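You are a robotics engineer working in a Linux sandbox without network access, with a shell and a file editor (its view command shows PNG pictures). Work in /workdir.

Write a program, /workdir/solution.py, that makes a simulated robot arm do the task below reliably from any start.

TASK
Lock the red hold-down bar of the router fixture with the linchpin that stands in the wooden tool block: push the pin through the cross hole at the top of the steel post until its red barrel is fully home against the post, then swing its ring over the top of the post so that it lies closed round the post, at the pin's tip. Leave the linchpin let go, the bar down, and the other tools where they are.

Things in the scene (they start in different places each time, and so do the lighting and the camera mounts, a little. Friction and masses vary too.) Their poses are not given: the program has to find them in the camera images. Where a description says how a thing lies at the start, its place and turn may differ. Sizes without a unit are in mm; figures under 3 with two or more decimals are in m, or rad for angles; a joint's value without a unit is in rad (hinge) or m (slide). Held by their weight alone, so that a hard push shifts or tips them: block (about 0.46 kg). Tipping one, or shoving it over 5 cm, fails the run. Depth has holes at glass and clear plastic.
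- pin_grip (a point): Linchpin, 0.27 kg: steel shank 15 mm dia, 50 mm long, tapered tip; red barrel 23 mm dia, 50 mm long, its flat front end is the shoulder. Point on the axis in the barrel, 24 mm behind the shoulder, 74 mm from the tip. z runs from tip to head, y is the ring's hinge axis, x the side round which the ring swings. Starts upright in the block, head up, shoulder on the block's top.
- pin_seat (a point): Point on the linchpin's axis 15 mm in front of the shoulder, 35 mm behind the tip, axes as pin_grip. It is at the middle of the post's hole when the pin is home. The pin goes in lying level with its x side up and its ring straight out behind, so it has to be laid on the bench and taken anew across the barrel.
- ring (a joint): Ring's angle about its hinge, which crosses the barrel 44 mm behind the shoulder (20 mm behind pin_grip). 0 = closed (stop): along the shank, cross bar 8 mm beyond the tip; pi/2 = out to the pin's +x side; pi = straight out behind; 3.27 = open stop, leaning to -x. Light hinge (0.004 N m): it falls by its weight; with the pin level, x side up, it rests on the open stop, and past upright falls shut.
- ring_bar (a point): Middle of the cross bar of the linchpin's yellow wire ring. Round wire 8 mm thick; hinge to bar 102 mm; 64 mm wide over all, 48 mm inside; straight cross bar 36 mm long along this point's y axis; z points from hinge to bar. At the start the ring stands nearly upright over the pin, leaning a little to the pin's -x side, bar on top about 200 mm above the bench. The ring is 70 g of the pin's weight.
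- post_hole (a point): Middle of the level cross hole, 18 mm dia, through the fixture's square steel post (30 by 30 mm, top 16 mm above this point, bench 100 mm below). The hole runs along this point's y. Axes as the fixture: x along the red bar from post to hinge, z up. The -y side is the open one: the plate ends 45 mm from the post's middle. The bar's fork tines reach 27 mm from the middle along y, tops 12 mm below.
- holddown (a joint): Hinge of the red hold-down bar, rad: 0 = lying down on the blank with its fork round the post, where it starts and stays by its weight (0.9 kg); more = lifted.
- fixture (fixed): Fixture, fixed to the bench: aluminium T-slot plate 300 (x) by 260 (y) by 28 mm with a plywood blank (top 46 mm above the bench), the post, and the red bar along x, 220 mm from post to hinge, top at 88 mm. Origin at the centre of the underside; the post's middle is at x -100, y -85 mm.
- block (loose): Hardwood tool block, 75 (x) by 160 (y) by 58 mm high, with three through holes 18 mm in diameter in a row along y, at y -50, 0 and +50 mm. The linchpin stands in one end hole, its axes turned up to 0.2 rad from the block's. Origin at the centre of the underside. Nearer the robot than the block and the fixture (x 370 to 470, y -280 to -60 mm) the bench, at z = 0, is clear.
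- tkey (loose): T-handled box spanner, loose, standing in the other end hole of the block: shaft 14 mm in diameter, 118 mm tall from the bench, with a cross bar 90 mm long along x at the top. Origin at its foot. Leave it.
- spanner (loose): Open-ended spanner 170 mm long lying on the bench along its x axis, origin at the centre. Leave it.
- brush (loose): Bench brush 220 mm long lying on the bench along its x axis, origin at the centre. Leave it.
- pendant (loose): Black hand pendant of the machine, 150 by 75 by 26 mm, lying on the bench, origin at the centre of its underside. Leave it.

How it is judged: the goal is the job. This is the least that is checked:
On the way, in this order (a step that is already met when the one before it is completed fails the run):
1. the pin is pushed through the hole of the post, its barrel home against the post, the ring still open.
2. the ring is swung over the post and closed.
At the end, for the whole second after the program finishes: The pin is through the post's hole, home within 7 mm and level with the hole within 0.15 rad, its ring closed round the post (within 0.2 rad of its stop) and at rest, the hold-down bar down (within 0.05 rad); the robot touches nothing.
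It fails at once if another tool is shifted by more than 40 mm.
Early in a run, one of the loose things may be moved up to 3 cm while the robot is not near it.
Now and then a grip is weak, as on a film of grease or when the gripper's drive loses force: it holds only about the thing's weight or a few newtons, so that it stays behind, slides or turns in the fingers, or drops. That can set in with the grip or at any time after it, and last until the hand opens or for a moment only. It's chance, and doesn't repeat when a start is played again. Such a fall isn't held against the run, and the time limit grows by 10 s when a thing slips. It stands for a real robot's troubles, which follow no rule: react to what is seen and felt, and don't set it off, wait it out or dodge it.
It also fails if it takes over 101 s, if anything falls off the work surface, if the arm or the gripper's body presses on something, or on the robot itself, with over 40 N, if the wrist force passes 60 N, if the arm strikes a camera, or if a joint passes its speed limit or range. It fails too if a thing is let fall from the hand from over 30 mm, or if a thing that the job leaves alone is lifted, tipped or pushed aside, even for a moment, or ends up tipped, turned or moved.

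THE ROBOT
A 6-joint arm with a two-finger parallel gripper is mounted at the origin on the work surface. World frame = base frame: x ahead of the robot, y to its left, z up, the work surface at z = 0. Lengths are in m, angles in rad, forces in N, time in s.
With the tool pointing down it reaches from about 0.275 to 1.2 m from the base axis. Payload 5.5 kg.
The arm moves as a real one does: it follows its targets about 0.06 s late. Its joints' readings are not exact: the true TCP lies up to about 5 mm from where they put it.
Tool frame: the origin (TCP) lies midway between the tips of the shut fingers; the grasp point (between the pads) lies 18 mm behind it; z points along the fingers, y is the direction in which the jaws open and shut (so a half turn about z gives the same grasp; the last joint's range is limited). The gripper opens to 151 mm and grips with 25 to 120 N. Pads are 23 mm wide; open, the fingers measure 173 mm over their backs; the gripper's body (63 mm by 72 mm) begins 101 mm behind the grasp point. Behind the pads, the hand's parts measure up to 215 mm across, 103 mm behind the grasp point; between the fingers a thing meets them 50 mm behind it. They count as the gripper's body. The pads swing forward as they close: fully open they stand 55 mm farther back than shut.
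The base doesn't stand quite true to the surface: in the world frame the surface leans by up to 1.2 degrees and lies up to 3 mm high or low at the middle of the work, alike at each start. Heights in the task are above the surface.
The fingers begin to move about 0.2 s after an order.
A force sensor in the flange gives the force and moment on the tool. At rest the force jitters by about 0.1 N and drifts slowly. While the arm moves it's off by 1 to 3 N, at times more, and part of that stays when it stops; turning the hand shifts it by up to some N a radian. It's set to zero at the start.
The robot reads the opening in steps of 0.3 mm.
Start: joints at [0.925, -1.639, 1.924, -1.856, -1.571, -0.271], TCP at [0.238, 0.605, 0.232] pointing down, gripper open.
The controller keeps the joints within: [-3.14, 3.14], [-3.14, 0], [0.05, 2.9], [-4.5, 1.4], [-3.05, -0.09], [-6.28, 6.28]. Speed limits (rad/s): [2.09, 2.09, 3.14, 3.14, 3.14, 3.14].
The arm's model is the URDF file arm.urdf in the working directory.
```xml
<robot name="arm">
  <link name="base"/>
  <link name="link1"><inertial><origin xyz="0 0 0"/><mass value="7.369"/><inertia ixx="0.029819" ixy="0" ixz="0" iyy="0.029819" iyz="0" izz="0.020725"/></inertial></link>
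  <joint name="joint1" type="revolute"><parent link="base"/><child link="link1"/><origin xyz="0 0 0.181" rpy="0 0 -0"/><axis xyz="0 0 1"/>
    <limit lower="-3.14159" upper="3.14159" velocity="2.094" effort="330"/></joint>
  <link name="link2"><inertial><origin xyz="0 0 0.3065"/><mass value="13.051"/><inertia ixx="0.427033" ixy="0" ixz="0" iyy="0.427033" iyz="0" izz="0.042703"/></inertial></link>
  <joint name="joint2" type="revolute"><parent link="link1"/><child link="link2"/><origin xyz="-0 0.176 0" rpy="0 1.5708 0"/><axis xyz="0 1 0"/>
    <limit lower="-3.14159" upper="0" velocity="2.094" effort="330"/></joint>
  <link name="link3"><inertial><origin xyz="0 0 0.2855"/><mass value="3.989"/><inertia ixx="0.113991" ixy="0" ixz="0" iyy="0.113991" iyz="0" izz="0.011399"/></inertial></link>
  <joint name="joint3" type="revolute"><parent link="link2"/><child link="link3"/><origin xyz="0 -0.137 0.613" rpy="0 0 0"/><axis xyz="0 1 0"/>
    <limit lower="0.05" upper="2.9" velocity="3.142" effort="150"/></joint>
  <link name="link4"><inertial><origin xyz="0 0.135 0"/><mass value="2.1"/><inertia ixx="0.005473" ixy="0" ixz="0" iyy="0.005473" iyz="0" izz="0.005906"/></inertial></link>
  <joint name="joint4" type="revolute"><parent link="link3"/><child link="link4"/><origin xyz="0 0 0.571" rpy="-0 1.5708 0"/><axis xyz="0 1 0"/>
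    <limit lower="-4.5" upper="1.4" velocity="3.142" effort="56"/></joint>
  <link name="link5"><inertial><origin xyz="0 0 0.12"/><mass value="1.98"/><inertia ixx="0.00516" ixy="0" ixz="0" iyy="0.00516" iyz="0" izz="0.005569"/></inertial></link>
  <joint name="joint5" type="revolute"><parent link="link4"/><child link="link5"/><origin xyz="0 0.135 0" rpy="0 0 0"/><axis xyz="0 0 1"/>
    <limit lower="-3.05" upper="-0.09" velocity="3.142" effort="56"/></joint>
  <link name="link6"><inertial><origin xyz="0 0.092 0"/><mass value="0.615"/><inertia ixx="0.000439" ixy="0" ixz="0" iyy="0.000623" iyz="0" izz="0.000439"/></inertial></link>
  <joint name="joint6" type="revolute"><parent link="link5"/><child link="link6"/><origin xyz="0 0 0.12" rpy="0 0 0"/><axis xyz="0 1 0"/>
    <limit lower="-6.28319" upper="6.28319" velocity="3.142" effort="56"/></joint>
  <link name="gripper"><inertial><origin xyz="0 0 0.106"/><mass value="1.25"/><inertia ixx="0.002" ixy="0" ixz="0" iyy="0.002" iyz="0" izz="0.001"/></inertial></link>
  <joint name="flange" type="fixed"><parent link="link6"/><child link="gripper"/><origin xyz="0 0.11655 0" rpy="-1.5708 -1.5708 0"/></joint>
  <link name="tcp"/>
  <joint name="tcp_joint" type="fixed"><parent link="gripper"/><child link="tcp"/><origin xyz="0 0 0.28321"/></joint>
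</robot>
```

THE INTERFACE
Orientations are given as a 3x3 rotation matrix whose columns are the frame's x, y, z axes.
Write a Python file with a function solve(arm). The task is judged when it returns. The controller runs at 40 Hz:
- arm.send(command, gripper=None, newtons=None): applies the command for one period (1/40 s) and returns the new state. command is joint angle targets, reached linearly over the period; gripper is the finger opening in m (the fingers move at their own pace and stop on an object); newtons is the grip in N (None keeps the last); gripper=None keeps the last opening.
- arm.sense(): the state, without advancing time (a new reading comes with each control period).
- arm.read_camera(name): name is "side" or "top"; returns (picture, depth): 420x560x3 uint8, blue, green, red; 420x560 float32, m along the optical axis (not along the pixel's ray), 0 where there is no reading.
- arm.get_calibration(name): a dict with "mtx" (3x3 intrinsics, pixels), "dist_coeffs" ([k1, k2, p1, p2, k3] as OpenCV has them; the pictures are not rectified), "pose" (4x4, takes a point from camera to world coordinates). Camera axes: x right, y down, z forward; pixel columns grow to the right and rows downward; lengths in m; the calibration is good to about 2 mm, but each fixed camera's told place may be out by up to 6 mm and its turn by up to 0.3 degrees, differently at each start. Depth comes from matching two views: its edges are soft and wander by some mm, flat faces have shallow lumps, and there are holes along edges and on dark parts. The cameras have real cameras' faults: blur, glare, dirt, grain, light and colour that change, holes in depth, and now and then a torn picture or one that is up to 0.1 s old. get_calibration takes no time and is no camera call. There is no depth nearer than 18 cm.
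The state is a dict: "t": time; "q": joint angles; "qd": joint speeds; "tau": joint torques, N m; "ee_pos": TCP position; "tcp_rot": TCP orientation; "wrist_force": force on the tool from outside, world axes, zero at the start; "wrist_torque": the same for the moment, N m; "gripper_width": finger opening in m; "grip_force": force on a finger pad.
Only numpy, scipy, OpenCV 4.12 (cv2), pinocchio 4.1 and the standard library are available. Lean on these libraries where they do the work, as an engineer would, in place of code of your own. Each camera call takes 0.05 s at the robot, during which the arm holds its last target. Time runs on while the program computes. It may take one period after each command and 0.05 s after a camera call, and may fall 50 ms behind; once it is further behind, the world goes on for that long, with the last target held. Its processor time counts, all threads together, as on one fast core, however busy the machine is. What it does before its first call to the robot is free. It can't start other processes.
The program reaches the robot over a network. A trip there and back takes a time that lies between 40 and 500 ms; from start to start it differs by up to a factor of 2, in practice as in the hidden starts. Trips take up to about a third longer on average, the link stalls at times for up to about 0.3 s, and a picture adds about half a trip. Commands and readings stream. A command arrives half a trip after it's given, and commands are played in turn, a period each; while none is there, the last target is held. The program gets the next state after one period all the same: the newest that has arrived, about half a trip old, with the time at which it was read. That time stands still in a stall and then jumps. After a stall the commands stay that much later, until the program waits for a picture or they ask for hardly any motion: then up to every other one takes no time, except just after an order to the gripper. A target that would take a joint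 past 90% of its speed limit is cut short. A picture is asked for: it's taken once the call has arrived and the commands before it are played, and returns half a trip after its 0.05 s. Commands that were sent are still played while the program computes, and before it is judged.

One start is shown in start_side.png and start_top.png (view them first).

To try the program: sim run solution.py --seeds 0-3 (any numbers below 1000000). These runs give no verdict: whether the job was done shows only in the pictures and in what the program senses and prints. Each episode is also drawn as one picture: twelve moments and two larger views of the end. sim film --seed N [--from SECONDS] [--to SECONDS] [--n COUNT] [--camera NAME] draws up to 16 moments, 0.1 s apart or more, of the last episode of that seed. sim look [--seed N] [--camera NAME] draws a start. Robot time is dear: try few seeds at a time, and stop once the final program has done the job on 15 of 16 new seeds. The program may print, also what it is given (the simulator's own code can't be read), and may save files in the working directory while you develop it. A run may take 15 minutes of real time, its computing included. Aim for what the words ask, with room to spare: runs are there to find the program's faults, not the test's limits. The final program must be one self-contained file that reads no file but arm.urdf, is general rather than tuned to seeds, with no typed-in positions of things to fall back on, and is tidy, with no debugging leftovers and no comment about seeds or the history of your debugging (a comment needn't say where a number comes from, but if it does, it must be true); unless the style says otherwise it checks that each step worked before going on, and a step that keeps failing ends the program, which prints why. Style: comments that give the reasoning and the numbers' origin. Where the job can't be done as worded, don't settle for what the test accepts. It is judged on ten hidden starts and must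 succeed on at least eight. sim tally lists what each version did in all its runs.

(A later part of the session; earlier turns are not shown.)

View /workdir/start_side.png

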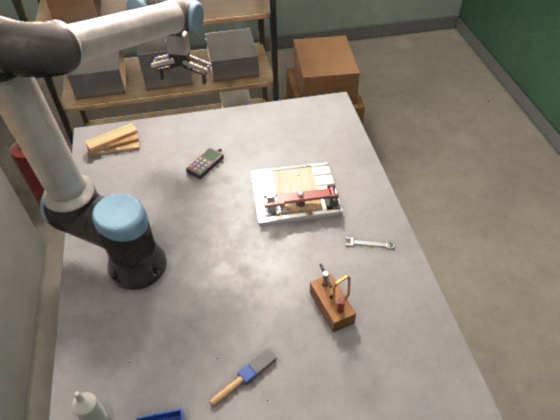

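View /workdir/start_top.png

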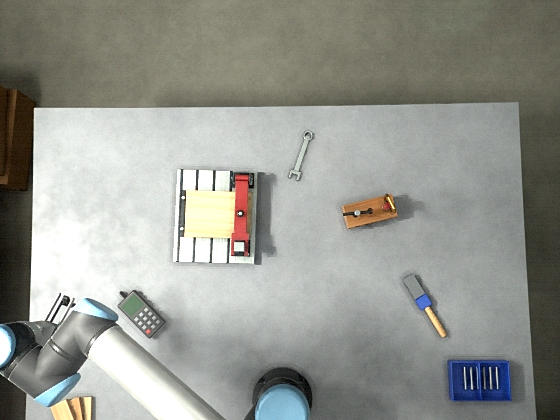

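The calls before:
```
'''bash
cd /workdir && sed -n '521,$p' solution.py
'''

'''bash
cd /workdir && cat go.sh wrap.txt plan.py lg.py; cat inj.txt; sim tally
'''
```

```text
            plan.append(self.joints(*pose, plan[-1]))
        length = sum(np.linalg.norm(b[0] - a[0]) for a, b in zip(poses, poses[1:]))
        turn = sum(np.linalg.norm(pinocchio.log3(a[1].T @ b[1])) for a, b in zip(poses, poses[1:]))
        # Minimum jerk peaks at 1.875 times its mean speed and at 5.8 length / T^2 acceleration:
        # keep to 75 % of the joints' speed limits and to 2 m/s^2.
        joint_time = (abs(np.diff(plan, axis=0)) * 24 / self.model.velocityLimit).max() * 1.875 / 0.75
        seconds = max(length / speed, turn / spin, joint_time, np.sqrt(2.9 * length), 0.2)
        rest_force, trail = self.state["wrist_force"], []
        for s in np.linspace(0, 1, int(seconds / DT) + 2)[1:]:
            trail.append(self.q)
            self.step(*path(s ** 3 * (10 - 15 * s + 6 * s ** 2)))
            # Motion and turning of the hand shift the sensor by up to about 10 N.
            force = np.linalg.norm(self.state["wrist_force"])
            if force > max(22, np.linalg.norm(rest_force) + 12):
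                for q in trail[:-25:-2]:
                    self.q = q
                    self.send()
                raise StepFailed("the hand ran into something")

    def move(self, position, rotation=None, speed=0.45, spin=1.5):
        """Move straight; or, if it is far, round the base, which keeps out of the inner reach."""
        start, start_rotation = self.target()
        turn = np.zeros(3) if rotation is None else pinocchio.log3(rotation @ start_rotation.T)
        # Take a large turn clockwise, which swings a carried ring round the side away from the
        # robot's base, unless that would wind the last joint too far.
        if abs(turn[2]) > 2 and (turn[2] > 0) == (self.q[5] < 0.5):
            turn = turn * (1 - 2 * np.pi / np.linalg.norm(turn))
        radii = np.hypot(*start[:2]), np.hypot(*position[:2])
        far = np.hypot(*(position - start)[:2]) > 0.25

        def path(u):
            point = start + u * (position - start)
            if far:
                point[:2] *= (radii[0] + u * (radii[1] - radii[0])) / np.hypot(*point[:2])
            return point, pinocchio.exp3(u * turn) @ start_rotation
        self.follow(path, speed, spin)

    def shift(self, offset, speed=0.45):
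        self.move(self.target()[0] + offset, speed=speed)

    def nearest_twist(self, yaw, twists):
        """The twist of hand_rotation that takes the least turning and winds the last joint least."""
        x, y, _ = self.target()[1][:, 1]

        def cost(twist):
            turn = wrap(yaw - np.pi / 2 - twist - np.arctan2(y, x))
            return abs(turn) + 0.5 * abs(self.q[5] - turn)
        return min(twists, key=cost)

    def open_to(self, width, wait=True):
        self.held = None
        self.send(width, 25)
        for _ in range(80 if wait else 0):
            self.send()
            if abs(self.state["gripper_width"] - width) < 0.0015:
                break

    def grip(self, width, newtons):
        """Close on something `width` wide and check that it is there."""
        self.send(0.0, newtons)
        start, last = self.state["gripper_width"], self.state
        for _ in range(80):         # until the jaws have moved, and then stood for 0.15 s
            self.send()
            now = self.state["gripper_width"]
            if now > start - 0.002 or abs(now - last["gripper_width"]) > 0.0004:
                last = self.state
            elif self.state["t"] > last["t"] + 0.15:
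                break
        if not width - FLEX * newtons - 0.003 < now < width + 0.003:
            raise StepFailed("the jaws closed to %.0f mm, not %.0f" % (now * 1e3, width * 1e3))
        if self.state["grip_force"] < 0.6 * newtons:
            raise StepFailed("the grip is weak")
        self.held, self.slipped = self.state, False

    def loosen(self):
        """Hold on with the least force, so that the thing may turn between the pads."""
        self.held = None
        self.send(0.0, 25)

    def finger_touches(self, _change):
        return self.state["grip_force"] > 0.5       # reads zero while the fingers are free

    def touch(self, direction, reach, lead, felt):
        """Creep along `direction` until felt(change of wrench); returns where, or None.

        The arm is stiff (measured: about 10 N/mm sideways, up to 45 N/mm downward) and the
        readings are late, so the target never runs more than `lead` ahead of the last reading.
        That bounds the force even while the link stalls.
        """
        self.settle()
        zero = self.wrench()
        start, rotation = self.target()
        travel = 0.0
        for _ in range(int(0.6 * reach / lead / DT) + 40):
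            reached = (self.position() - start) @ direction
            if felt(np.r_[self.state["wrist_force"], self.state["wrist_torque"]] - zero):
                contact = self.position()
                self.step(start + direction * (reached - 0.0015), rotation)
                for _ in range(30):     # until the readings show it free again
                    self.send()
                    if (contact - self.position()) @ direction > 0.0005:
                        break
                return contact
            if reached > reach - 0.0002:
                break
            travel = min(travel + lead / 8, reached + lead, reach)
            self.step(start + direction * travel, rotation)
        return None


# ------------------------------------------------------------------------------------- the job

class Job:
    def __init__(self, arm):
        self.arm, self.robot = arm, Robot(arm)
        self.top, self.side = Camera(arm, "top"), Camera(arm, "side")
        self.post = self.map = self.lay_spot = None
        self.bench_z = None         # felt height of the bench near the lay spot
        self.twist = 0.0            # of the hand, in the grip now in use
        self.standing_yaw = None    # where the pin's +x side faced in the block
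        self.x_up = None            # of the lying pin: True, False, or None after a mishap

    def log(self, text):
        print("%5.1f s: %s" % (self.arm.sense()["t"], text))

    # ---- finding the post

    def survey(self):
        """Level the frame to the bench and find the post in the top view."""
        top, side = self.top.look(), self.side.look(1)
        slope = (top.bench_slope() + side.bench_slope()) / 2
        tilt = pinocchio.exp3(np.array([slope[1], -slope[0], 0.0]))
        pivot = np.array([CLEAR_BENCH[0], 0.0, 0.0])
        self.robot.bench = pinocchio.SE3(tilt, pivot - tilt @ pivot)
        for camera in (self.top, self.side):
            camera.pos, camera.rot = self.robot.bench.actInv(camera.pos), tilt.T @ camera.rot
        self.post = find_post(top) or find_post(self.top.look())
        if self.post is None:
            raise GiveUp("the red bar is not to be seen")

    def touch_post(self):
        """Feel the post's top and two of its faces with the fingers."""
        robot, seen = self.robot, self.post.hole.copy()
        ahead, across = heading(self.post.yaw), heading(self.post.yaw - np.pi / 2)

        def touch(direction, reach, lead):
            contact = robot.touch(direction, reach, lead, robot.finger_touches)
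            if contact is None:
                raise GiveUp("the post is not where it was seen")
            return contact

        # Camera and arm together may be out by about 18 mm sideways and 10 mm in height.
        top = seen + UP * (POST_TOP - HOLE_Z)
        robot.open_to(0.0, wait=False)
        robot.move(top + UP * 0.07, hand_rotation(self.post.yaw))
        robot.move(top + UP * 0.012, speed=0.1)
        height_error = touch(-UP, 0.024, 0.0009)[2] - POST_TOP
        robot.bench = robot.bench * pinocchio.SE3(np.eye(3), UP * height_error)

        # The edge of the shut fingers against the face with the hole, which is narrower than they.
        start = top - ahead * (POST_HALF + PAD_HALF + 0.02)
        robot.move(top + UP * 0.008)
        robot.move(start + UP * 0.008)
        robot.move(start - UP * 0.009)
        top += ahead * ((touch(ahead, 0.04, 0.002) - top) @ ahead + POST_HALF + PAD_HALF)

        # One pad of the open jaws against a side face: the opening tells where the middle is.
        jaws = 2 * (POST_HALF + 0.02)
        robot.shift(-ahead * 0.003 + UP * 0.002)
        robot.shift(UP * 0.016)
        robot.open_to(jaws, wait=False)
        robot.move(top + UP * 0.009)
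        robot.open_to(jaws)
        robot.move(top - UP * (0.012 + pad_setback(jaws)))
        contact = touch(across, 0.04, 0.002)
        top += across * ((contact - top) @ across - (robot.state["gripper_width"] / 2 - POST_HALF))
        robot.move(top - UP * (0.012 + pad_setback(jaws)))

        self.post.hole = top - UP * (POST_TOP - HOLE_Z)
        self.top.pos = self.top.pos + self.post.hole - seen
        self.log("post felt, %.0f mm from where it was seen" % (np.linalg.norm(self.post.hole - seen) * 1e3))

    # ---- finding the pin

    def look_from_above(self):
        """Take the hand out of both cameras' way, and look."""
        robot = self.robot
        position, rotation = robot.target()
        if position[2] < CARRY_Z - 0.005:
            robot.move(position * [1, 1, 0] + UP * CARRY_Z)
        jaws = rotation[:, 1]
        robot.move(LOOK_FROM, hand_rotation(np.arctan2(jaws[1], jaws[0]) + np.pi / 2), speed=0.6)
        view = self.top.look()
        view.ignore_red(self.post.to_bench([[-0.03, -0.03], [0.24, -0.03], [0.24, 0.03], [-0.03, 0.03]], BAR_TOP))
        return view

    def find_pin(self, top):
        """The pin, standing in the block, lying on the bench, or fallen on to something."""
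        side = self.side.look() if self.x_up is None else None
        pin, score = None, 0.0
        if self.standing_yaw is not None:       # it has been handled, so it may be lying
            spots = sorted(red_spots(top), key=lambda spot: -spot[1])[:6]
            pin, score = max((fit_lying(top, pixel) for pixel, _ in spots),
                             key=lambda fit: fit[1], default=(pin, score))
        if side and score < 0.7:
            standing, standing_score, offset = find_standing(top, side)
            print('DBG standing', standing, standing_score)
            if standing_score > max(0.45, score):
                self.side.pos = self.side.pos - offset
                return standing
        print('DBG lying', pin, score)
        if score < 0.45:
            raise StepFailed("the pin is not to be seen")
        if side and self.map.room(pin.on_axis(TIP), pin.on_ring(RING_LENGTH)) < 0.01:
            raised = fit_height(self.top, side, pin)
            print('DBG raised', raised)
            # The height is good to about 10 mm.
            if raised.hinge[2] > BARREL_R + 0.015:
                return raised
        return pin

    def feel_bench(self, spot, rotation, jaws):
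        """Come down on the bench with the jaws `jaws` apart; its height is felt the first time."""
        robot, floor = self.robot, spot * [1, 1, 0] - UP * pad_setback(jaws)
        robot.open_to(jaws, wait=False)
        robot.move(floor + UP * CARRY_Z, rotation, spin=2.0)
        robot.move(floor + UP * 0.03)
        if self.bench_z is None:
            robot.move(floor + UP * 0.004, speed=0.05)      # the frame is good to about 2 mm
            contact = robot.touch(-UP, 0.009, 0.0007, robot.finger_touches)
            if contact is None:
                raise StepFailed("no bench was felt")
            self.bench_z = contact[2] - floor[2]

    # ---- handling the pin by its ring

    def ring_pose(self, pin, lean):
        """TCP pose for holding the ring's sides, the hand leaning `lean` further than the ring."""
        rotation = hand_rotation(pin.yaw, pin.ring + lean, self.twist)
        # The wires cross the pads 12 mm from the fingertips.
        return pin.on_ring(RING_GRIP) + rotation[:, 2] * (0.012 + pad_setback(RING_WIDTH)), rotation

    def carry_ring(self, start, lean, speed, **changes):
        """Carry the ring held at `start` to the pose with the given changes, and return that."""
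        end = replace(start, **changes)

        def path(u):
            return self.ring_pose(Pin(start.hinge + u * (end.hinge - start.hinge),
                                      start.yaw + u * wrap(end.yaw - start.yaw), 0.0,
                                      start.ring + u * (end.ring - start.ring)), lean)
        self.robot.follow(path, speed, spin=1.1)
        return end

    def release_ring(self):
        robot = self.robot
        robot.settle()
        robot.open_to(RING_WIDTH + 0.025)
        robot.shift(UP * 0.14 - robot.target()[1][:, 2] * 0.03)

    def draw_and_lay(self, pin):
        """Draw the standing pin by its ring and lay it down, x side up, ring out behind.

        The hand starts leaning 35 degrees to the pin's +x side, so that it ends only 50 degrees
        over the other way, well clear of the bench, when the ring is nearly flat.
        """
        robot, lean = self.robot, deg(35)
        # The ring's lean shows the +x side only until the ring has been handled.
        if self.standing_yaw is None:
            self.standing_yaw = pin.yaw
        if np.cos(pin.yaw - self.standing_yaw) < 0:
            pin = replace(pin, yaw=wrap(pin.yaw + np.pi), ring=np.pi - pin.ring)
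        self.twist = robot.nearest_twist(pin.yaw, (0.0, np.pi))
        position, rotation = self.ring_pose(pin, lean)
        robot.open_to(RING_WIDTH + 0.03, wait=False)
        robot.move(position * [1, 1, 0] + UP * TRAVEL_Z - rotation[:, 2] * [0.06, 0.06, 0], rotation)
        robot.move(position, speed=0.15)
        robot.settle()
        robot.grip(RING_WIDTH, 40)

        # Try the grip while the shank is still in its hole.
        raised = self.carry_ring(pin, lean, 0.05, hinge=pin.hinge + UP * 0.02)
        robot.settle()
        if robot.slipped:
            self.carry_ring(raised, lean, 0.05, hinge=pin.hinge + UP * 0.012)
            raise StepFailed("the grip on the ring gave way")
        # The tip clears the block by 30 mm, more than the ring can slide unnoticed.
        pin = self.carry_ring(raised, lean, 0.1, hinge=pin.hinge + UP * (TIP - SHOULDER + 0.03))

        # Tilted, the pin hangs on the open stop. Its tip lands first, and is trailed while the
        # hinge folds, so that it cannot stub.
        yaw = np.copysign(np.pi / 2, wrap(pin.yaw))
        spot, ahead = self.lay_spot, heading(yaw)
        pin = self.carry_ring(pin, lean, 0.2, yaw=yaw, ring=deg(55), hinge=spot + ahead * 0.06 + UP * 0.12)
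        pin = self.carry_ring(pin, lean, 0.12, ring=deg(35), hinge=spot + ahead * 0.03 + UP * 0.065)
        self.carry_ring(pin, lean, 0.07, ring=deg(5), hinge=spot + UP * 0.005)
        self.x_up = None if robot.slipped else True
        self.release_ring()
        self.log("pin laid on the bench")

    def turn_over(self, pin):
        """Turn a fallen pin's ring over to the other side: that opens it, or brings the x side up."""
        robot, lean = self.robot, deg(35)
< truncated lines 303-347 >
...se_ring()
        self.log("pin turned over")

    # ---- handling the pin by its barrel

    def barrel_pose(self, pin):
        """TCP pose for holding the barrel, the fingertips 1 mm short of its underside."""
        rotation = hand_rotation(pin.yaw, pin.rise + UPRIGHT, self.twist)
        return pin.on_axis(BARREL_GRIP) + rotation[:, 2] * (BARREL_R - 0.001), rotation

    def take_barrel(self, pin):
        """Grip the lying pin across the barrel from above, and lift it."""
        robot, jaws = self.robot, 0.046
        self.twist = robot.nearest_twist(pin.yaw, (0.0, np.pi))
        position, rotation = self.barrel_pose(pin)
        if pin.hinge[2] == BARREL_R:
            self.feel_bench(position, rotation, jaws)
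            robot.move(position + UP * self.bench_z, speed=0.05)
        else:
            # It lies on some thing, at a height known only roughly: feel the way down.
            robot.open_to(jaws, wait=False)
            robot.move(position * [1, 1, 0] + UP * CARRY_Z, rotation)
            robot.move(position + UP * 0.012, speed=0.05)
            robot.touch(-UP, 0.02, 0.0007, robot.finger_touches)
            robot.shift(UP * pad_setback(jaws))
        robot.grip(2 * BARREL_R, 70)

        # Try the grip just over the bench.
        robot.shift(UP * 0.015, speed=0.05)
        robot.settle()
        if robot.slipped:
            raise StepFailed("the grip on the barrel gave way")
        robot.move(position * [1, 1, 0] + UP * CARRY_Z, speed=0.15)

    def drag_clear(self, pin):
        """Hook the shut fingers into the ring and pull the pin away from what it leans on."""
        robot = self.robot
        inside = pin.on_ring(RING_GRIP) * [1, 1, 0]
        pull = max((-heading(pin.yaw + turn) * 0.1 for turn in (0.0, -0.4, 0.4, -0.8, 0.8)),
                   key=lambda pull: min(self.map.room(inside + pull / 2, inside + 1.2 * pull), 0.06))
        if self.map.room(inside, inside + pull) < 0.025:
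            raise GiveUp("the pin lies where the hand has no room to take it")
        self.feel_bench(inside, hand_rotation(pin.yaw, UPRIGHT, robot.nearest_twist(pin.yaw, (0.0, np.pi))), 0.0)
        robot.move(inside + UP * (self.bench_z + 0.003), speed=0.05)
        robot.shift(pull, speed=0.07)
        robot.shift(-0.08 * pull)
        self.log("pin dragged clear")

    def put_back(self, tilt=0.0):
        """Lay the pin down from the barrel grip, the hand tipped forward by `tilt`."""
        robot, ahead = self.robot, heading(np.pi / 2)

        def pose(u):
            # Ending 16 mm high leaves room for a pin that has turned in the fingers.
            forward, height = landing(u, RING_LENGTH, BARREL_R + 0.016)
            grip = self.lay_spot * [1, 1, 0] + ahead * forward + UP * height
            return self.barrel_pose(Pin(grip + BARREL_GRIP * backward(np.pi / 2, tilt), np.pi / 2, tilt, 0.0))

        position, rotation = pose(0.0)
        robot.move(robot.target()[0] * [1, 1, 0] + UP * CARRY_Z, speed=0.15)
        robot.move(position * [1, 1, 0] + UP * CARRY_Z, hand_rotation(np.pi / 2, UPRIGHT, self.twist), speed=0.2)
        robot.move(position, rotation, speed=0.1)
        robot.follow(pose, speed=0.1)
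        robot.open_to(0.046)

    def check_in_hand(self):
        """Show the held pin side-on to the side camera; put it back if it does not sit right."""
        level = Pin(self.lay_spot * [1, 1, 0] + UP * (CARRY_Z + BARREL_R), np.pi, 0.0, -OPEN_STOP)
        self.robot.move(*self.barrel_pose(level), speed=0.2)
        patch = Patch(self.side.look(), level.on_ring(0.03), 0.13)
        shifts = [self.side.rot[:, :2] @ [u, v] for u in (-0.004, 0, 0.004) for v in (-0.004, 0, 0.004)]

        def match(pin):
            return max(patch.match(replace(pin, hinge=pin.hinge + shift))[1] for shift in shifts)

        # Upside down, the ring hangs from its hinge; turned in the fingers, it stays on its stop.
        upside_down = [replace(level, ring=-UPRIGHT + swing) for swing in (-0.1, 0.0, 0.1)]
        turned = [Pin(level.on_axis(BARREL_GRIP) + BARREL_GRIP * backward(level.yaw, rise), level.yaw,
                      rise, rise - OPEN_STOP) for rise in np.arange(-1.5, 0.3, 0.1)]
        seen = max(turned + upside_down, key=match)
        print('DBG in hand', seen.rise, seen.ring, match(seen), max(map(match, upside_down)))
        if match(seen) < 0.2 or seen.ring > -OPEN_STOP - 0.25:
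            return
        if seen.rise == 0:
            self.x_up = False
            self.put_back(0.21)     # the hinge's friction then leaves the ring trailing by 0.1 rad
            raise StepFailed("the pin lay x side down")
        self.put_back(min(-seen.rise, deg(45)))
        raise StepFailed("the pin has turned in the fingers")

    def gauge_shank(self):
        """Bring the pin over the post and touch the post's top with the shank.

        Returns how much higher than planned the hand must be for the tip to meet the hole.
        """
        robot = self.robot
        pin = self.post.seated(0.025, -OPEN_STOP)
        pin.hinge[2] = POST_TOP + SHANK_R
        position, rotation = self.barrel_pose(pin)
        robot.move(position * [1, 1, 0] + UP * CARRY_Z, rotation, speed=0.2, spin=1.3)
        # The pin can have slid 10 mm down the pads. This contact is soft, about 6 N/mm.
        robot.move(position + UP * 0.011, speed=0.06)
        contact = robot.touch(-UP, 0.015, 0.0016,
                              lambda change: change[2] > 1.8 and np.linalg.norm(change[3:]) > 0.08)
        print('DBG gauge', contact is not None and (contact - position) * 1e3, robot.slipped)
        if contact is None or abs(contact[2] - position[2]) > 0.003:
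            raise StepFailed("the pin has shifted in the fingers")
        robot.shift(UP * 0.002)
        return contact[2] - position[2]

    def push_home(self, home):
        """Push the held pin along the hole to the TCP position `home`, and let go.

        Returns whether the shoulder was felt against the post, with the grip sound throughout.
        """
        robot, ahead = self.robot, heading(self.post.yaw)
        robot.settle()
        zero = robot.wrench()[:3]
        start, rotation = robot.target()
        travel, aside = (start - home) @ ahead, np.zeros(3)
        for retries in (2, 1, 0):
            for _ in range(400):
                force = robot.state["wrist_force"] - zero
                reached, push = (robot.position() - home) @ ahead, -force @ ahead
                if push > 9 or reached > 0.008:
                    break
                # Yield to side forces beyond the sensor's 3 N of error, slowly: they are read late.
                sideways = force + push * ahead
                aside += sideways * max(0.0, 1 - 3 / (np.linalg.norm(sideways) + 1e-9)) * 4e-6
                travel = min(travel + 0.0003, reached + 0.0025)
                robot.step(home + ahead * travel + aside, rotation)
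            print('DBG pushed', reached * 1e3, force, aside * 1e3, robot.slipped)
            robot.step(home + ahead * (reached - 0.0005) + aside, rotation)
            if reached < -0.02:     # too little of the shank is in to let go
                robot.move(home - ahead * APPROACH + aside, speed=0.05)
                raise StepFailed("the pin stuck %.0f mm short of home" % (-reached * 1e3))
            if reached > -0.005 or robot.slipped or not retries:
                break
            # The barrel has caught on the fork's tine, which it clears by only 0.5 mm: go higher.
            travel, aside = reached - 0.003, aside + UP * 0.001
            robot.move(home + ahead * travel + aside)
            robot.settle()
        felt_home = reached > -0.005 and push > 9 and not robot.slipped
        robot.open_to(0.04)
        robot.shift(UP * 0.05)
        return felt_home

    def insert(self):
        robot, ahead = self.robot, heading(self.post.yaw)
        # Half a millimetre high, to clear the tine; the shank has 1.5 mm of play in the hole.
        home = self.barrel_pose(self.post.seated(0.0, 0.0))[0] + UP * (self.gauge_shank() + 0.0005)
        robot.shift(-ahead * (APPROACH - 0.025), speed=0.08)
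        robot.move(home - ahead * APPROACH, speed=0.08)
        return self.push_home(home)

    def push_further(self, gap):
        """Take a pin that is part of the way in by its barrel again, level it and push it home."""
        robot = self.robot
        level = self.post.seated(gap, 0.0)
        # It sags by its play in the hole, or by half of that once the barrel rests on the tine.
        sag = 0.1 if gap > 0.012 else 0.05
        sagging = replace(level, rise=-sag, hinge=level.hinge - UP * sag * (SHOULDER + gap + POST_HALF / 2))
        self.twist = robot.nearest_twist(level.yaw, (0.0, np.pi))
        position, rotation = self.barrel_pose(sagging)
        robot.open_to(0.04, wait=False)
        robot.move(position + UP * 0.07, rotation)
        robot.move(position + UP * 0.001, speed=0.08)
        robot.grip(2 * BARREL_R, 70)
        position, rotation = self.barrel_pose(level)
        robot.move(position + UP * 0.001, rotation, spin=0.3)
        return self.push_home(position + UP * 0.001 + heading(level.yaw) * gap)

    # ---- closing the ring

    def close_ring(self):
        """Guide the ring's cross bar over the post between the open jaws.

        The bar is only caged, not gripped, so errors in the arc cannot pull the pin out. One
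        finger lifts it; past upright it leans on the other, which lowers it and slides away.
        """
        robot, jaws = self.robot, 0.026
        pin = self.post.seated(0.0, 0.0)
        pin.hinge[2] -= 0.002       # the pin sags by its play in the hole
        twist = robot.nearest_twist(pin.yaw, (-np.pi / 2, np.pi / 2))
        first, last = deg(-18), deg(168)    # from 14 mm under the resting bar to just over the tip

        def pose(ring):
            # The hand leans 45 degrees at first, which keeps it above the block and the T-key.
            rise = np.interp(ring, [first, last], deg([45, 150]))
            off_centre = np.interp(ring, deg([75, 105]), [1, -1]) * (jaws / 2 - WIRE_R)
            depth = np.interp(ring, [first, deg(20), deg(140), last], [0.019, 0.016, 0.016, 0.008])
            bar = replace(pin, ring=ring).on_ring(RING_LENGTH)
            return (bar + off_centre * backward(pin.yaw, rise + np.pi / 2) - depth * backward(pin.yaw, rise),
                    hand_rotation(pin.yaw, rise, twist))

        position, rotation = pose(first)
        robot.open_to(jaws, wait=False)
        robot.move(position - rotation[:, 2] * 0.055 + UP * 0.04, rotation)
        robot.move(position - rotation[:, 2] * 0.04)
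        robot.move(position, speed=0.08)
        robot.follow(lambda u: pose(first + u * (last - first)), speed=0.08)
        robot.shift(heading(pin.yaw) * 0.025 - UP * 0.002, speed=0.03)
        robot.shift(UP * 0.05 + heading(pin.yaw) * 0.02)
        self.log("ring swung over")
        # Lowering the ring nudges the pin back by up to about 2 mm. Pressing it home takes 5 s.
        if robot.state["t"] < TIME_LIMIT - 10:
            self.press_head(0.003)

    def press_head(self, gap):
        """Press a pin that has crept back, its ring already shut, home with the shut fingers."""
        robot, ahead = self.robot, heading(self.post.yaw)
        start = self.post.seated(gap, np.pi).on_axis(-(HEAD + PAD_HALF + 0.006)) - UP * 0.008
        robot.open_to(0.0, wait=False)
        robot.move(start + UP * 0.07, hand_rotation(self.post.yaw, UPRIGHT, robot.nearest_twist(self.post.yaw, (0.0, np.pi))))
        robot.move(start, speed=0.1)
        c=robot.touch(ahead, gap + 0.012, 0.002, lambda change: -change[:3] @ ahead > 7)
        print('DBG press', c is not None and ((c-start)@ahead-.006-gap)*1e3)
        robot.shift(-ahead * 0.005)

    # ---- the sequence

    def at_hole_height(self, gap, ring):
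        """From above, a pin in the hole and one on the bench under it look alike."""
        return fit_height(self.top, self.side.look(), self.post.seated(gap, ring)).hinge[2] > HOLE_Z - 0.035

    def is_cramped(self, pin):
        """Whether the lying pin leans on something, or leaves the fingers no room by its barrel."""
        grip, finger = pin.on_axis(BARREL_GRIP), heading(pin.yaw + np.pi / 2) * 0.03
        return (self.map.room(pin.hinge, pin.on_axis(TIP)) < 0.004
                or self.map.room(grip - finger, grip + finger) < PAD_HALF + 0.004)

    def advance(self):
        """Look, and do the step that the pin's state calls for. Returns True when all is done."""
        view = self.look_from_above()
        if self.lay_spot is None:
            self.map = BenchMap(view, self.post)
            self.lay_spot = self.map.lay_spot()
        gap, ring, match = fit_seated(view, self.post)
        print('DBG seated', gap * 1e3, ring, match)
        shut, home = ring > 2.6, gap < 0.004
        if match.min() > 0.35 and gap < 0.036 and (shut or self.at_hole_height(gap, ring)):
            if shut and home:
                return True
            if shut:
                self.press_head(gap)
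            elif home or self.push_further(gap):
                self.close_ring()
            return False

        pin = self.find_pin(view)
        if pin.rise == UPRIGHT:
            self.draw_and_lay(pin)
        elif np.hypot(*pin.on_axis(BARREL_GRIP)[:2]) < INNER_REACH:
            raise GiveUp("the pin has fallen too near the robot's base")
        elif pin.hinge[2] > BARREL_R:
            self.take_barrel(pin)
            self.put_back()
        elif pin.ring > UPRIGHT or self.x_up is False:
            self.turn_over(pin)
        elif self.x_up is None and self.is_cramped(pin):
            self.drag_clear(pin)
        else:
            self.take_barrel(pin)
            self.check_in_hand()
            try:
                felt_home = self.insert()
            except StepFailed:
                if self.robot.held:
                    self.put_back()
                raise
            if felt_home:
                self.log("pin home")
                self.close_ring()
        return False

    def run(self):
        self.survey()
        self.touch_post()
        failures = 0
        for _ in range(10):     # an untroubled run takes three looks
            try:
                if self.advance():
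                    self.log("done: the pin is home and its ring is shut")
                    return
            except StepFailed as reason:
                failures += 1
                if failures == 5:
                    raise GiveUp("five steps have failed, the last because %s" % reason)
                self.log("%s; looking again" % reason)
                self.robot.open_to(self.robot.state["gripper_width"] + 0.02)
                if self.x_up:
                    self.x_up = None
        raise GiveUp("the steps bring the job no further")


def solve(arm):
    try:
        Job(arm).run()
    except (GiveUp, StepFailed) as reason:
        print("Stopped:", reason)
```

```text
#!/bin/bash
cat solution.py wrap.txt $2 > dev.py; sim run dev.py --seeds $1


_solve = solve
def solve(arm):
    import pickle, time, sys
    np.set_printoptions(precision=3, suppress=True, linewidth=250, legacy='1.25')
    fn = 'data/r_%d.pkl' % (time.time_ns() // 1000 % 10**10); print('LOG', fn)
    fh = open(fn, 'wb')
    def put(x): pickle.dump(x, fh); fh.flush()
    class W:
        def sense(s): return arm.sense()
        def get_calibration(s, n):
            c = arm.get_calibration(n); put(('cal', n, c)); return c
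        def read_camera(s, n):
            r = arm.read_camera(n); put(('im', n, arm.sense()['t'], r[0], r[1].astype('f2') if arm.sense()['t'] < 2 else None)); return r
        def send(s, q, g=None, n=None):
            f = sys._getframe(); names = []
            while f: names.append(f.f_code.co_name); f = f.f_back
            q, g, n = HOOK(names, arm.sense(), q, g, n)
            r = arm.send(q, g, n); put(('s', '/'.join(names[2:7][::-1]), np.array(q), g, r)); return r
    _solve(W())
def HOOK(names, s, q, g, n): return q, g, n
import sys,pickle
P={}
for a in sys.argv[1:]:
    s,k,d=a.split(':');P[s]=(pickle.load(open(f'data/g{s}.pkl','rb'))['top_cal']['pose'],(k,float(d)))
pickle.dump(P,open('plan.pkl','wb'))
import pickle,sys,numpy as np
np.set_printoptions(precision=2,suppress=True,linewidth=220)
def load(fn):
    f=open(fn,'rb');L=[]
    while 1:
        try:L.append(pickle.load(f))
        except Exception:return L
if __name__=='__main__':
    L=load(sys.argv[1]);a,b,k=float(sys.argv[2]),float(sys.argv[3]),int(sys.argv[4])
    for i,x in enumerate([x for x in L if x[0]=='s']):
        s=x[4]
        if a<=s['t']<=b and i%k==0:print('%.2f'%s['t'],x[1][-42:],s['ee_pos']*1e3,s['wrist_force'],s['wrist_torque'],'%.1f %.1f'%(s['gripper_width']*1e3,s['grip_force']))
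import pickle as _p
PLAN=_p.load(open('plan.pkl','rb'));ST={}
_s2=solve
def solve(arm):
    c=arm.get_calibration('top')['pose']
    for k,v in PLAN.items():
        if np.allclose(v[0],c):ST['plan']=v[1];print('PLAN',v[1])
    if ST['plan'][0]=='flip':
        od=Job.draw_and_lay
        def d(self,pin):
            self.standing_yaw=pin.yaw+np.pi;od(self,pin);self.x_up=None
        Job.draw_and_lay=d
    _s2(arm)
def HOOK(names,s,q,g,n):
    kind,delay=ST['plan'][:2]
    if 'n' not in ST and g==0.0 and n=={'ring':40,'barrel':70}.get(kind,-1):ST['n']=0;ST['N']=n
    if 'n' in ST:
        ST['n']+=1;k=int(delay*40)
        if ST['n']==k:g=s['gripper_width']+.008;print('INJECT',s['t'],s['ee_pos'])
        if ST['n']==k+14 and g is None:g=0.0
    return q,g,n
versions 1-4: 11 runs
version 5, dev.py: 1 runs, on seeds 3; peak wrist force 23 N, highest fall 0 mm, largest shift of a thing to be left alone 0 mm
version 6, dev.py: 1 runs, on seeds 3; peak wrist force 30 N, highest fall 0 mm, largest shift of a thing to be left alone 0 mm
version 7, dev.py: 1 runs, on seeds 3; peak wrist force 29 N, highest fall 0 mm, largest shift of a thing to be left alone 0 mm
version 8, dev.py: 1 runs, on seeds 3; peak wrist force 24 N, highest fall 0 mm, largest shift of a thing to be left alone 0 mm
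version 9, dev.py: 7 runs, on seeds 0-2,4-7; peak wrist force 24 N, highest fall 0 mm, largest shift of a thing to be left alone 0 mm
version 10, dev.py: 2 runs, on seeds 0-1; peak wrist force 22 N, highest fall 0 mm, largest shift of a thing to be left alone 0 mm
version 11, dev.py: 6 runs, on seeds 0-1,8-11; peak wrist force 26 N, highest fall 0 mm, largest shift of a thing to be left alone 0 mm
version 12, grab.py: 32 runs, on seeds 8-39; peak wrist force 0 N, highest fall 0 mm, largest shift of a thing to be left alone 0 mm
version 13, dev.py: 4 runs, on seeds 12-15; peak wrist force 63 N, highest fall 128 mm, largest shift of a thing to be left alone 2 mm
version 14, dev.py: 3 runs, on seeds 15-17; peak wrist force 68 N, highest fall 39 mm, largest shift of a thing to be left alone 0 mm
version 15, dev.py: 3 runs, on seeds 16-18; peak wrist force 31 N, highest fall 41 mm, largest shift of a thing to be left alone 0 mm
version 16, dev.py: 4 runs, on seeds 16-19; peak wrist force 61 N, highest fall 59 mm, largest shift of a thing to be left alone 0 mm
The program as it stands hasn't run.
```

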